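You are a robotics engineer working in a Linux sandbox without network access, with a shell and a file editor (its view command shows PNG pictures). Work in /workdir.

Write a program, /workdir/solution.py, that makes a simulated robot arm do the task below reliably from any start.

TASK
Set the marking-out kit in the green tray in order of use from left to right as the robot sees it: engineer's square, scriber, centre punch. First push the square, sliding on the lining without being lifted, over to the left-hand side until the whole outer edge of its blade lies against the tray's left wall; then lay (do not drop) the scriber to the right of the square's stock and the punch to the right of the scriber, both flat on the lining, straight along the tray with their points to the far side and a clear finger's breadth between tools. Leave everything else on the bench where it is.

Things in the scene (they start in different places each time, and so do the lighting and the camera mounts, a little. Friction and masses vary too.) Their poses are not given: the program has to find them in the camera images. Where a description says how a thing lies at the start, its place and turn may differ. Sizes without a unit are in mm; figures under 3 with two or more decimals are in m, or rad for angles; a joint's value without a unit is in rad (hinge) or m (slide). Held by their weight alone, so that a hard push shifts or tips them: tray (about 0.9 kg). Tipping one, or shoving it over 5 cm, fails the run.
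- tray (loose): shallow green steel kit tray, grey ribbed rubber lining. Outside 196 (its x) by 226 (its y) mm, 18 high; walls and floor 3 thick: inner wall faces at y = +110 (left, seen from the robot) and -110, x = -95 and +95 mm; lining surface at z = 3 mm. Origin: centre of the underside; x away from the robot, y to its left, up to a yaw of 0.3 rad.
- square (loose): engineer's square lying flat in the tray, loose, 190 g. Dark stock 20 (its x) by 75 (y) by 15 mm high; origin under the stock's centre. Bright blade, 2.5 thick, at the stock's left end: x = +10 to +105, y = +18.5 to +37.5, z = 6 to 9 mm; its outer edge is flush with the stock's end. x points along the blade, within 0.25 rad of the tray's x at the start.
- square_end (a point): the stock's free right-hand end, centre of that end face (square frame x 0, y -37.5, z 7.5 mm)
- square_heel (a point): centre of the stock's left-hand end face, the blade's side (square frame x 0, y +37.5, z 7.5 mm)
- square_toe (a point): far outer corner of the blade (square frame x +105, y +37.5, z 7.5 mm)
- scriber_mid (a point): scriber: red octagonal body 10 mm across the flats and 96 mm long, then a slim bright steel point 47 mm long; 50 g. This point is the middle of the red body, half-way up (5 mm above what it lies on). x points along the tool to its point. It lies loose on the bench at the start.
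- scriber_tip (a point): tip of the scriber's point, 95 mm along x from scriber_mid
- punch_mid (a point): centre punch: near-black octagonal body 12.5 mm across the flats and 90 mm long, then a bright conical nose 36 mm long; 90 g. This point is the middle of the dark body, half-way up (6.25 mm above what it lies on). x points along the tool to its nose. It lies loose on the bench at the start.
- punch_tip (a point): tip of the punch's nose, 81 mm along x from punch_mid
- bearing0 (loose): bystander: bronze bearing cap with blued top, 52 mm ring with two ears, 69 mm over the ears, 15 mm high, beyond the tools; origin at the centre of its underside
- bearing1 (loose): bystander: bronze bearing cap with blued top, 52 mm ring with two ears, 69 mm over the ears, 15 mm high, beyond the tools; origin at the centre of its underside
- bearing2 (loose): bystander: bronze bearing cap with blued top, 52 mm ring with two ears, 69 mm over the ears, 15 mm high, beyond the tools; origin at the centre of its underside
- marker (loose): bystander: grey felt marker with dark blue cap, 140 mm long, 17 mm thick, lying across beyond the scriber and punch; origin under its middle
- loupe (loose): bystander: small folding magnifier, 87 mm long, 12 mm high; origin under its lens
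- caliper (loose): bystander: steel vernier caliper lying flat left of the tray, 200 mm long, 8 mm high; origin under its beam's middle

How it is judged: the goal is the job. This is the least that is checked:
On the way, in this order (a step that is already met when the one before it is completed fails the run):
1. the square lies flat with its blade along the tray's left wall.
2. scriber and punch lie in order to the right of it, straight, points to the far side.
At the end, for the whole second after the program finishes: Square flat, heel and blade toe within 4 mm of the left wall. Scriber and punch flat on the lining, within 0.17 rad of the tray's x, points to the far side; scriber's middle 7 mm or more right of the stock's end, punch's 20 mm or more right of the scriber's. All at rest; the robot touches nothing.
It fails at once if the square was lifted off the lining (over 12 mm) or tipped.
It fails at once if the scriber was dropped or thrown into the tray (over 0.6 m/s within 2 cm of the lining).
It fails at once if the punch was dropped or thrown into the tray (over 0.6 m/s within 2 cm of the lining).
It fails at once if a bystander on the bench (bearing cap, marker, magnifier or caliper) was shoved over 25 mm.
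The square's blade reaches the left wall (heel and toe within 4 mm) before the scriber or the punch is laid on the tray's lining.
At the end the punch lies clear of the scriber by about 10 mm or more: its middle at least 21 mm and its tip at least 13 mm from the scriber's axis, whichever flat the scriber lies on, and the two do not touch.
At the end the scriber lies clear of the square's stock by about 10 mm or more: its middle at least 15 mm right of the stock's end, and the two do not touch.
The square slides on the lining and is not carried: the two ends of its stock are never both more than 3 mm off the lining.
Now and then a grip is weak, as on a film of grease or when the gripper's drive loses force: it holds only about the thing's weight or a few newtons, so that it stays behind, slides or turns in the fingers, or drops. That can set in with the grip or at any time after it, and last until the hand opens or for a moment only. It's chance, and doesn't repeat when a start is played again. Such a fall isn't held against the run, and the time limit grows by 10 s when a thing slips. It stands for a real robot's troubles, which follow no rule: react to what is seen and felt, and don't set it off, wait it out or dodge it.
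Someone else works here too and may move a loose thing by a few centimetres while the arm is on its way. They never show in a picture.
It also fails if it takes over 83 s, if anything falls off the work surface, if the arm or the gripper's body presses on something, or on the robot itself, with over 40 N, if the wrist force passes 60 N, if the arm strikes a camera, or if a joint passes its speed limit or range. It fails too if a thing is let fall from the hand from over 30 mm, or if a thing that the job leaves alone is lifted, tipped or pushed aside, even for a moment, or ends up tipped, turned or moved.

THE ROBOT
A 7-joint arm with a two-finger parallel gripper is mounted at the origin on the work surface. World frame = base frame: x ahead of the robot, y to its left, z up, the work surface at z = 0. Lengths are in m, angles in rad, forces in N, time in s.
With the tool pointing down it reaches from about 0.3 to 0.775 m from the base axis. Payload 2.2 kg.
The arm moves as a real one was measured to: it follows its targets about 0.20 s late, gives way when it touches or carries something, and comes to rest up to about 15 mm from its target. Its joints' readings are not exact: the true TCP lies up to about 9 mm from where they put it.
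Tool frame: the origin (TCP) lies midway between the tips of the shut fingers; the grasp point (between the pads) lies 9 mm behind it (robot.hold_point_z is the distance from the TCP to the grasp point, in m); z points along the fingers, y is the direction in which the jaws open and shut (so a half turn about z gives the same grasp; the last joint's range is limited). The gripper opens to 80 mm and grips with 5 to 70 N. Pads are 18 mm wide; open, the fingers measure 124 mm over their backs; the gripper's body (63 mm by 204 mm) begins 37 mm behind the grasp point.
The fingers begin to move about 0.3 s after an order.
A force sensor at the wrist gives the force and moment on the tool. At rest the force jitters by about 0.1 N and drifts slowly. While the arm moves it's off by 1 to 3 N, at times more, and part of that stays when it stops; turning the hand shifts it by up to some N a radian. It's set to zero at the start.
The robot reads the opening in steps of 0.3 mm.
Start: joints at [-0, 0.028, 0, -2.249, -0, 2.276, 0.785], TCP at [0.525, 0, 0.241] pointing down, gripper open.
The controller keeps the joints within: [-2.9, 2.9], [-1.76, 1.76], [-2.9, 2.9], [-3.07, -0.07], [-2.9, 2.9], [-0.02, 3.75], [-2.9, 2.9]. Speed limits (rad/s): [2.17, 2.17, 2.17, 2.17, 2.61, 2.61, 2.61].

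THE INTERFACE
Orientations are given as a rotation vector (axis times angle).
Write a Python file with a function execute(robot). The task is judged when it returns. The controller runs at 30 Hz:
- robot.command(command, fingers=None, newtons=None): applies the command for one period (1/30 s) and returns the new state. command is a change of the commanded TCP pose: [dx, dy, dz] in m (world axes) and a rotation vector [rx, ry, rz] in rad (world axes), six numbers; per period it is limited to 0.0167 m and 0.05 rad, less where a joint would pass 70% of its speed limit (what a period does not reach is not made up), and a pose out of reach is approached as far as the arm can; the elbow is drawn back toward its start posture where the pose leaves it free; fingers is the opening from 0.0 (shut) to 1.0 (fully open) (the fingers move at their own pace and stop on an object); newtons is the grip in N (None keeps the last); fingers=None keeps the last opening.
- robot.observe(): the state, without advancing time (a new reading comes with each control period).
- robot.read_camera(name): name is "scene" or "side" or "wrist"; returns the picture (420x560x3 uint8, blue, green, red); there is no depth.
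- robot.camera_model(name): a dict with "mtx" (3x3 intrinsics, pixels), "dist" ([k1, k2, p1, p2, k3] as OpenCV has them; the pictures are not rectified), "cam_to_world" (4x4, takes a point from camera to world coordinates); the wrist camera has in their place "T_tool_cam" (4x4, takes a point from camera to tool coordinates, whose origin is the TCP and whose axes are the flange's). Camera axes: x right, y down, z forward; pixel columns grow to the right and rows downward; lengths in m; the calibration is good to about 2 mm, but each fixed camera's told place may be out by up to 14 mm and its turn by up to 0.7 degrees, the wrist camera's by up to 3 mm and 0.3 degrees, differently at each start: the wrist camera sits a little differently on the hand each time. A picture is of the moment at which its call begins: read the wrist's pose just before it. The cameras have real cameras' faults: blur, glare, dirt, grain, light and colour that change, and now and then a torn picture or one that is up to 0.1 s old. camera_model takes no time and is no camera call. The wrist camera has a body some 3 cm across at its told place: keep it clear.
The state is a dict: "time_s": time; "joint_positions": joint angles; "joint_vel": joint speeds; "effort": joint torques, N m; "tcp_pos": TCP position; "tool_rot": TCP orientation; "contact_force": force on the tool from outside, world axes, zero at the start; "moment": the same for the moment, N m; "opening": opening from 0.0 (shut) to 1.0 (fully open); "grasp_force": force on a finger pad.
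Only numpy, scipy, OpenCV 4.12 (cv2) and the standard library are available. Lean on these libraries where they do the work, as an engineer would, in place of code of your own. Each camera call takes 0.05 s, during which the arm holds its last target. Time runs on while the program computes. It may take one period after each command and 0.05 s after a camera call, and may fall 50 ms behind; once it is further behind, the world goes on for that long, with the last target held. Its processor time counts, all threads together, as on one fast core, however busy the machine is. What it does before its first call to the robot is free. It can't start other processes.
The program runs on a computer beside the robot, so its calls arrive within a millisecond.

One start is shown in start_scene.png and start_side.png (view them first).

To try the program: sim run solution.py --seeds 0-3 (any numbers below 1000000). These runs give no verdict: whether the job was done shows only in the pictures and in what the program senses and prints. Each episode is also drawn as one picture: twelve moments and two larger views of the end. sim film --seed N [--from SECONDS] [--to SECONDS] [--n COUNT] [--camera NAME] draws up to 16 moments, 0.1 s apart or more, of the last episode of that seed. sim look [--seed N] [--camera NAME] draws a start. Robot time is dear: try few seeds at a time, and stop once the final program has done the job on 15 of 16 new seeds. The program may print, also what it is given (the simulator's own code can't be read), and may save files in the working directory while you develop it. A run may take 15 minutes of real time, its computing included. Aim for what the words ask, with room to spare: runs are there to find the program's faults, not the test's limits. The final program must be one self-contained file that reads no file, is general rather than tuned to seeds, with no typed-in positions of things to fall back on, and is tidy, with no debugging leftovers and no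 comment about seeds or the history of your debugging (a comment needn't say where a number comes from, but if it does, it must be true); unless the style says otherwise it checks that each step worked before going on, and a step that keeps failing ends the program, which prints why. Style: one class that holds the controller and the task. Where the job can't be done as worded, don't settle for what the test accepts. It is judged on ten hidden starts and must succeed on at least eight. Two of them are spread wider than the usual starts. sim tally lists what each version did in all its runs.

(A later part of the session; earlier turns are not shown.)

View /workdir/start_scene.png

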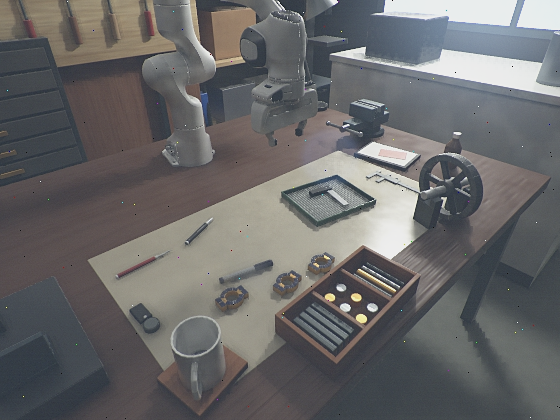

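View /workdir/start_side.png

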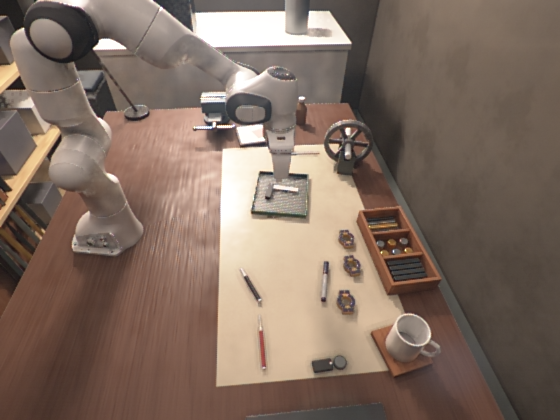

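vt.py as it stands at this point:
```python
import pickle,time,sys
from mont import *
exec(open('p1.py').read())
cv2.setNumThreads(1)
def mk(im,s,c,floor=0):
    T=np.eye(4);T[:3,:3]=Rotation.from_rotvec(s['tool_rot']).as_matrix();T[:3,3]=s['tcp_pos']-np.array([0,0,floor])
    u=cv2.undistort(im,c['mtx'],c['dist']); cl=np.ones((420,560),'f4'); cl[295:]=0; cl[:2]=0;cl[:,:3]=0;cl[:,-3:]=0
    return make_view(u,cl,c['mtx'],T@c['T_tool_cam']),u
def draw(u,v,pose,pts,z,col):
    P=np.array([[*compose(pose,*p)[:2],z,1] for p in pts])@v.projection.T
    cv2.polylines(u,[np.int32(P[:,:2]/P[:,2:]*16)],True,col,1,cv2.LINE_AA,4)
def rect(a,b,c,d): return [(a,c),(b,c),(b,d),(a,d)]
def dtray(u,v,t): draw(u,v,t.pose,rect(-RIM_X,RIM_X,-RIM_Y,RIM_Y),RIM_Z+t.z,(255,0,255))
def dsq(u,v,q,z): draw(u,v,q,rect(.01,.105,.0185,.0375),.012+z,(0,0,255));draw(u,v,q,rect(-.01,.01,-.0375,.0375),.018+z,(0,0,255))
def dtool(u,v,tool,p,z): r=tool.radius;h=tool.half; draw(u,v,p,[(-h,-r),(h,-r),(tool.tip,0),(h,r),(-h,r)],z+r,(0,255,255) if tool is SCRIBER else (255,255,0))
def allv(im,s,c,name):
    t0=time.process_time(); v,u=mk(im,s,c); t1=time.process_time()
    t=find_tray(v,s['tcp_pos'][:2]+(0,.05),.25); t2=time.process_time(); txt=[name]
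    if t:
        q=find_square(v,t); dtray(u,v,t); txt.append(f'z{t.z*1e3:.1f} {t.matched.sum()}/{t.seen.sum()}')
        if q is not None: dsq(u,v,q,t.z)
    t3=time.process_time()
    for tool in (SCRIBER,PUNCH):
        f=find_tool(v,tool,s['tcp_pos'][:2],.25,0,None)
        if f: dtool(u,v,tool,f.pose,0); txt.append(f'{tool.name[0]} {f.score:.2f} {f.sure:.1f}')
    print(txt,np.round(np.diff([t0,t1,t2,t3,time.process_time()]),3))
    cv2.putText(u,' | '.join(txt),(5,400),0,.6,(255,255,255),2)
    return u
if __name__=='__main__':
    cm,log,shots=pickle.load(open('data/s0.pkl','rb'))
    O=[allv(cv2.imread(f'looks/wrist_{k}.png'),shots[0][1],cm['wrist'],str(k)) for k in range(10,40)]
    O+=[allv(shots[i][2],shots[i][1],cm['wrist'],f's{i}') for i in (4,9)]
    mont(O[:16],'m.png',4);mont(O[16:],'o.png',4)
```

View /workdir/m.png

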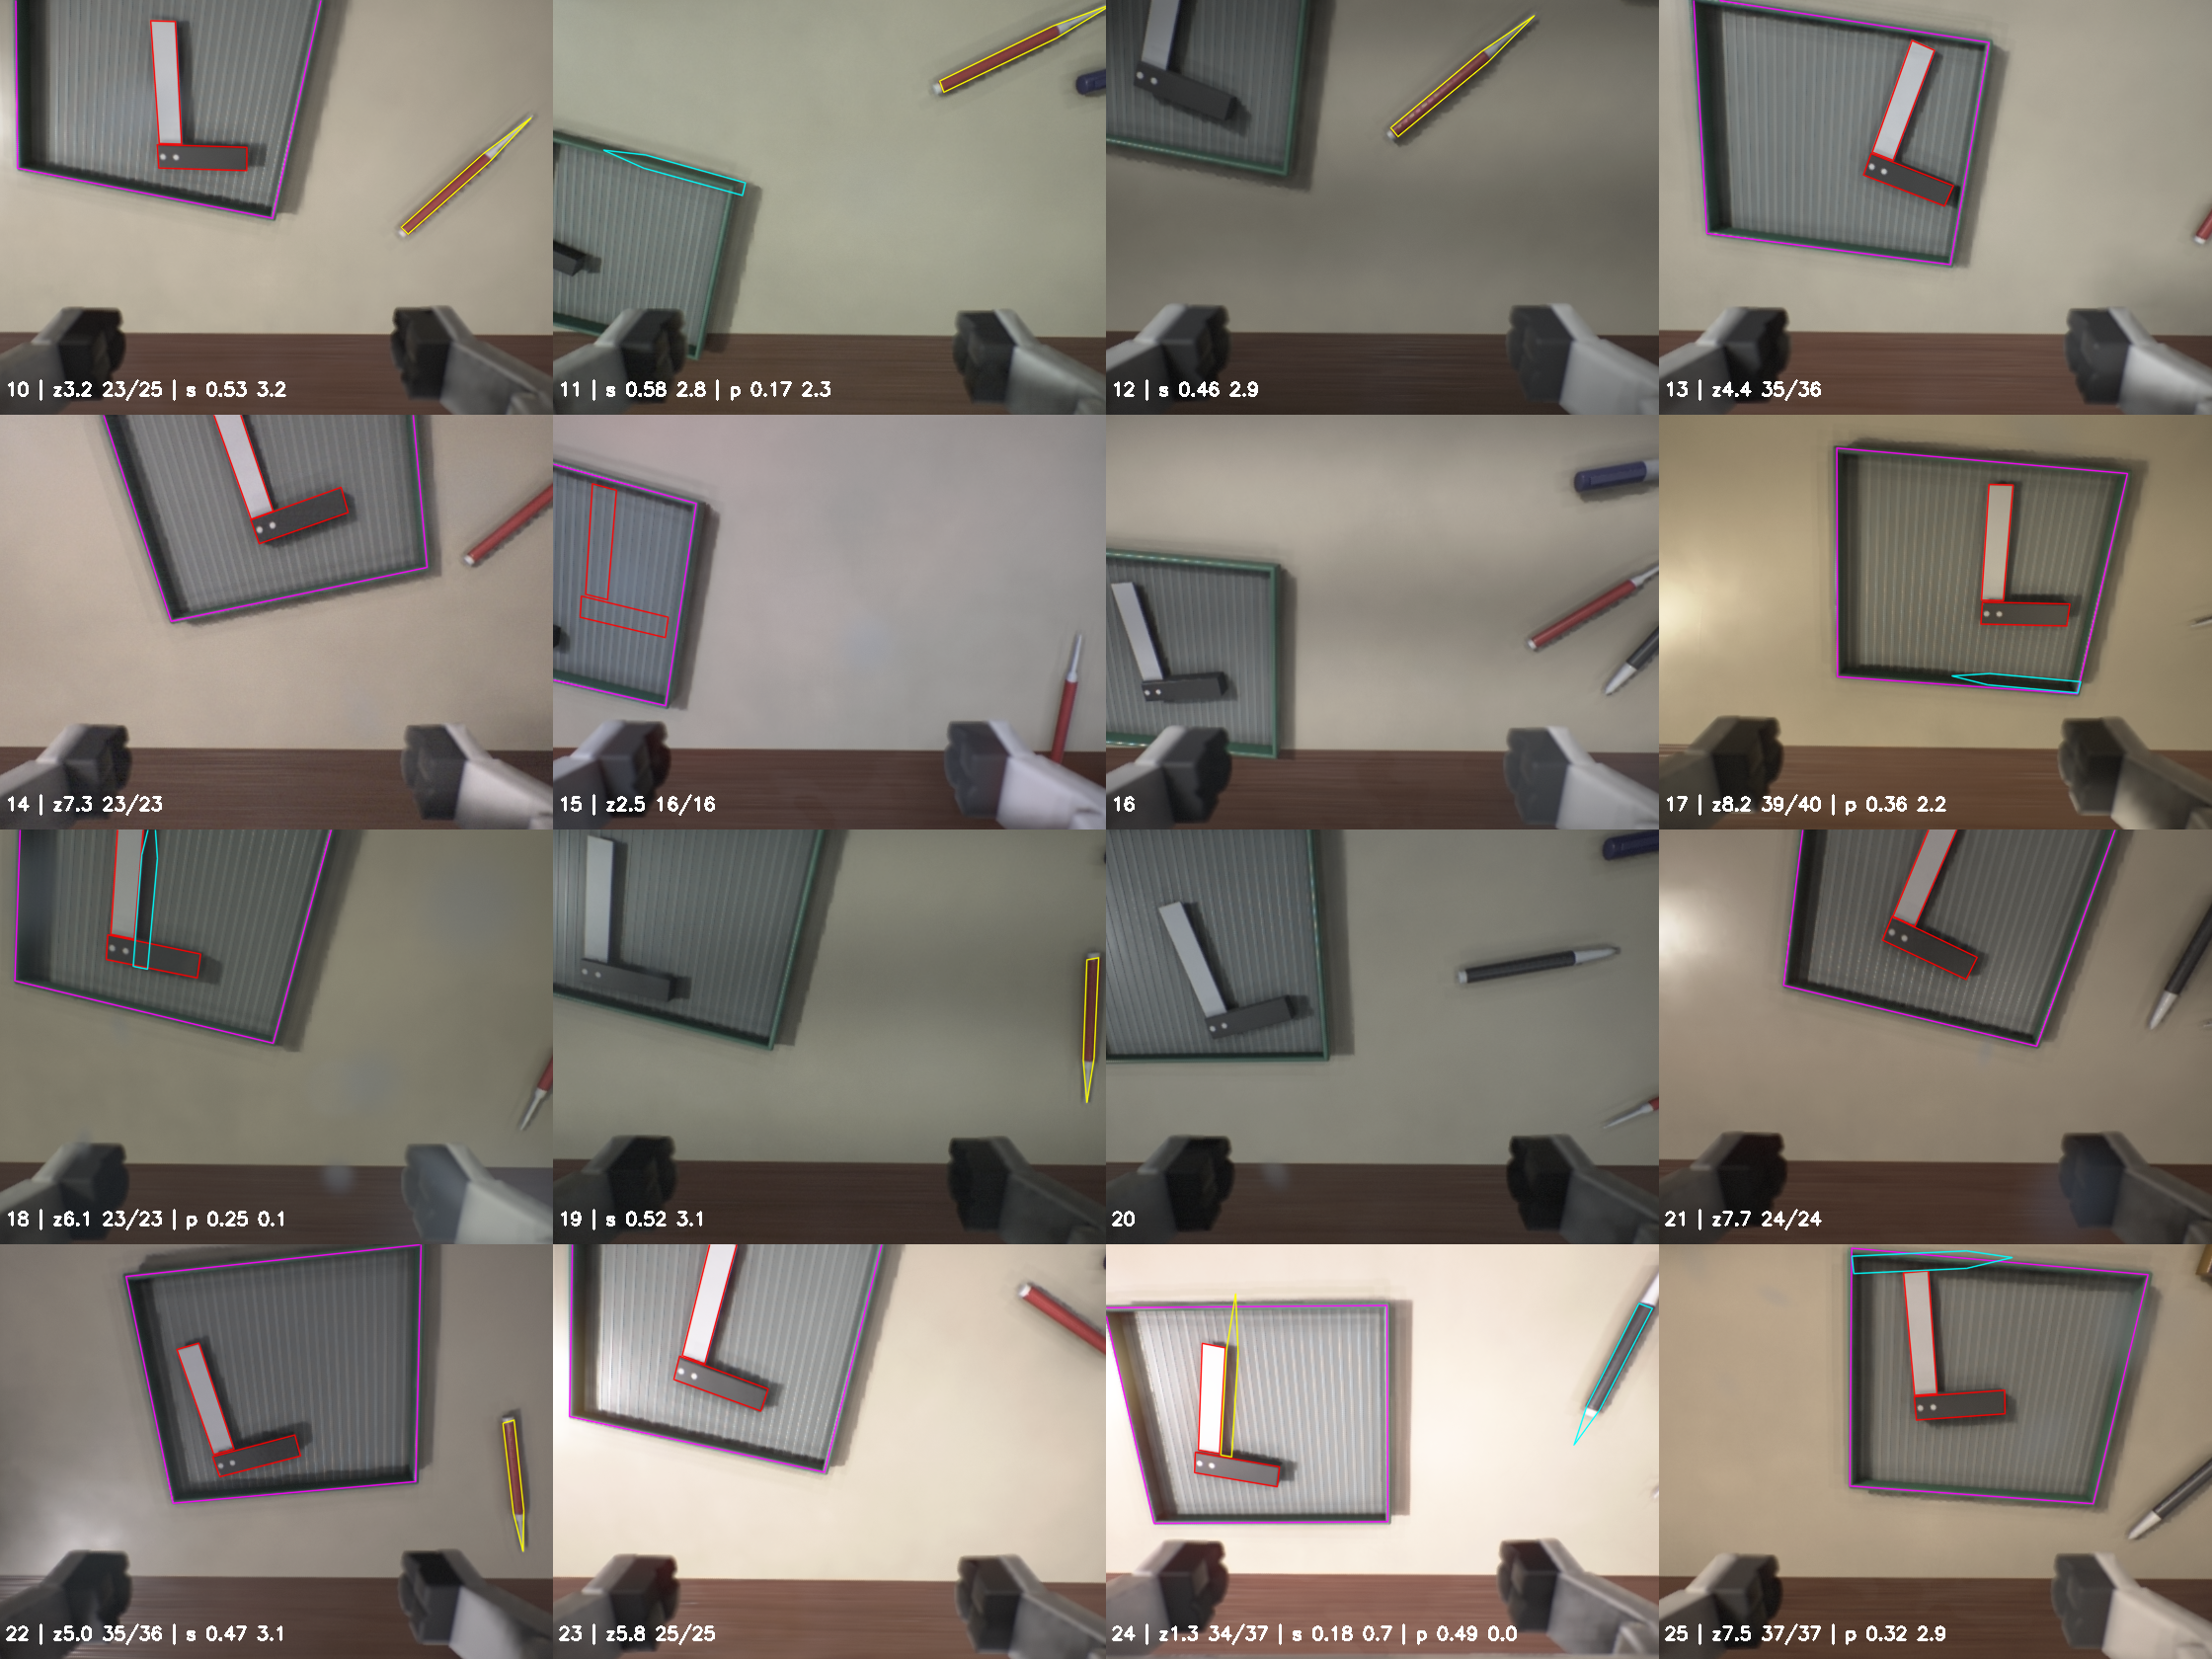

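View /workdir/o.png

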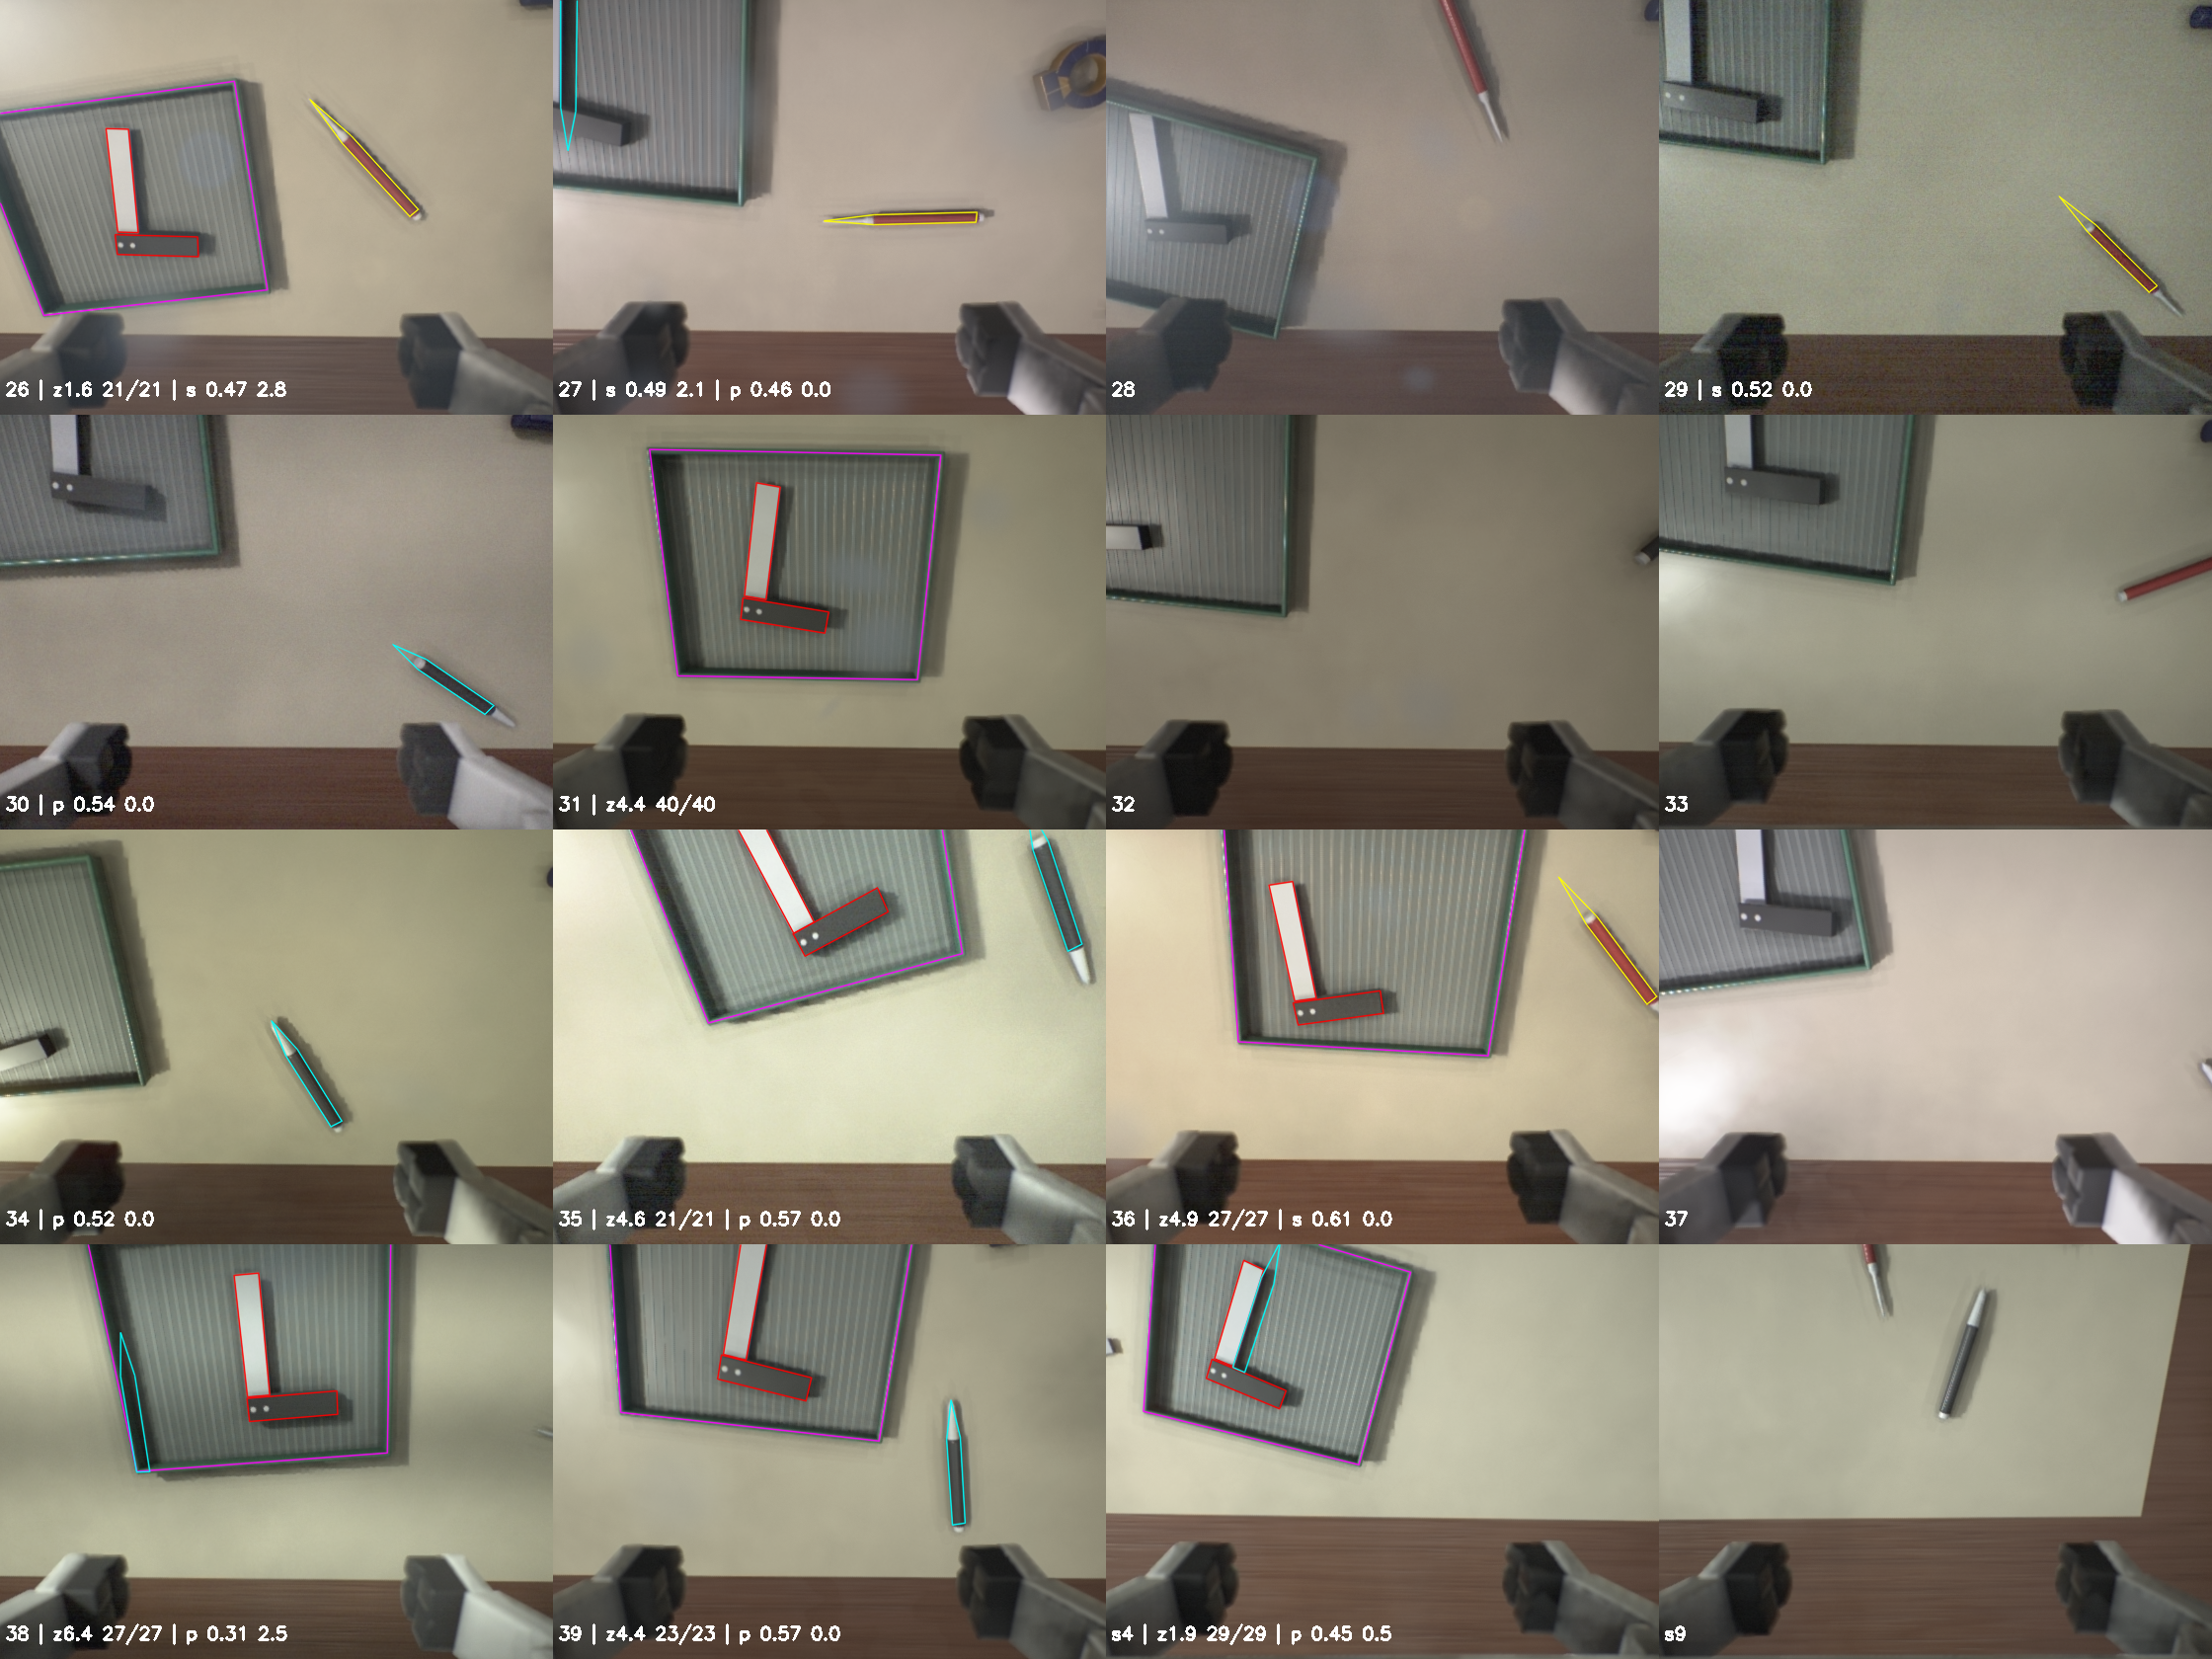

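```bash
cd /workdir; cat > d1.py <<'E'
from vt import *
import vt
cm,log,shots=pickle.load(open('data/s0.pkl','rb'))
of=vt.fit_tool; O=[]
def ft(view,tool,guess,z,**k):
    h, r = tool.half, tool.radius * 1.04
    edges = np.vstack([edge((-h, -r), (h, -r), r, 8), edge((h, r), (-h, r), r, 8),
                       edge((h, -r / 2), (h, r / 2), 1.7 * r, 1), edge((-h, r / 2), (-h, -r / 2), 1.7 * r, 1)])
    res=fit(view,tool.shade,guess,z,edges,.05,windows=(5,3,2)); print(guess,res.pose,res.matched*1,res.seen*1)
    p=plan(view,tool.shade,guess,tool.radius,(400,80),.00025).T
    p=cv2.cvtColor(cv2.normalize(p,None,0,255,cv2.NORM_MINMAX).astype('u1'),8)
    cv2.rectangle(p,(400-int(h*4e3),80-int(r*4e3)),(400+int(h*4e3),80+int(r*4e3)),(0,0,255));O.append(p)
    return of(view,tool,guess,z)
vt.fit_tool=ft
for k,tool in ((20,PUNCH),(16,SCRIBER),(30,PUNCH),(34,PUNCH),(39,PUNCH),(12,SCRIBER),(29,SCRIBER)):
    v,u=mk(cv2.imread(f'looks/wrist_{k}.png'),shots[0][1],cm['wrist']); print(k,find_tool(v,tool,np.array([.525,0]),.25,0,None))
for i in (9,12,13):
    v,u=mk(shots[i][2],shots[i][1],cm['wrist']); print(i,find_tool(v,PUNCH,shots[i][1]['tcp_pos'][:2],.25,0,None))
mont(O,'m.png',2)
E
python3 d1.py
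```

View /workdir/m.png

```text
[ 0.54604842 -0.12632088  1.76714587] [ 0.54478131 -0.12390777  1.74313612] [1 1 1 1 1 1 1 1 1 1 1 1 1 1 1 1 0 0] [1 1 1 1 1 1 1 1 1 1 1 1 1 1 1 1 1 1]
20 None
[ 0.48858883 -0.19030037  2.15984495] [ 0.48731504 -0.18919174  2.18378463] [1 1 1 1 1 1 1 1 1 1 1 1 1 1 1 1 0 0] [1 1 1 1 1 1 1 1 1 1 1 1 1 1 1 1 1 1]
16 None
[ 0.41442266 -0.18349021  0.9817477 ] [ 0.41196271 -0.18244243  0.97459771] [0 1 1 1 1 1 1 1 1 1 1 1 1 0 0 0 1 0] [0 1 1 1 1 1 1 1 1 1 1 1 1 0 0 0 1 0]
30 namespace(score=0.5270186066627502, pose=array([ 0.41196271, -0.18244243,  0.97459771]), z=0, sure=0.0)
[ 0.42631216 -0.04669807  0.58904862] [ 0.42611458 -0.04239686  0.54347468] [0 1 1 1 1 1 1 1 1 1 1 1 1 1 1 0 1 0] [0 1 1 1 1 1 1 1 1 1 1 1 1 1 1 0 1 0]
34 namespace(score=0.5202932953834534, pose=array([ 0.42611458, -0.04239686,  0.54347468]), z=0, sure=0.0)
[ 0.44641983 -0.1277856   0.19634954] [ 0.44858679 -0.12600334  0.16695609] [1 1 1 1 1 1 1 1 1 1 1 1 1 1 1 1 1 1] [1 1 1 1 1 1 1 1 1 1 1 1 1 1 1 1 1 1]
39 namespace(score=0.5677940845489502, pose=array([ 0.44858679, -0.12600334,  0.16695609]), z=0, sure=0.0)
[ 0.57939798 -0.05367365  2.25801972] [ 0.58003743 -0.05220175  2.26799771] [1 1 1 1 1 1 1 1 1 1 1 1 1 1 1 1 1 1] [1 1 1 1 1 1 1 1 1 1 1 1 1 1 1 1 1 1]
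12 namespace(score=0.4642372131347656, pose=array([ 0.58003743, -0.05220175, -0.87359495]), z=0, sure=2.872638463973999)
[ 0.42170627 -0.19206877  0.88357293] [ 0.42572063 -0.18866536  0.82024333] [1 1 1 1 1 1 1 1 1 1 1 1 1 1 1 0 1 0] [1 1 1 1 1 1 1 1 1 1 1 1 1 1 1 0 1 0]
29 namespace(score=0.509854793548584, pose=array([ 0.42572063, -0.18866536,  0.82024333]), z=0, sure=0.0)
[ 0.50012774 -0.31624408  2.84706834] [ 0.50086564 -0.31424388  2.82825295] [0 0 0 0 0 0 0 0 0 0 0 0 0 0 0 0 1 1] [1 1 1 1 1 1 1 1 1 1 1 1 1 1 1 1 1 1]
9 None
[ 0.33272839 -0.39771005  1.07992247] [ 0.33563085 -0.40404944  1.03996386] [0 1 1 1 1 1 1 1 0 0 1 1 1 1 0 0 1 0] [1 1 1 1 1 1 1 1 1 1 1 1 1 1 0 0 1 0]
12 namespace(score=0.3486727774143219, pose=array([ 0.33563085, -0.40404944,  1.03996386]), z=0, sure=0.0)
[ 0.50215079 -0.31148865  2.84706834] [ 0.5024959  -0.30925088  2.94887136] [0 1 1 0 1 1 1 1 0 1 1 0 0 0 1 0 1 1] [1 1 1 1 1 1 1 1 1 1 1 1 1 1 1 1 1 1]
13 namespace(score=0.45961254835128784, pose=array([ 0.5024959 , -0.30925088, -0.1927213 ]), z=0, sure=3.3349146842956543)
```

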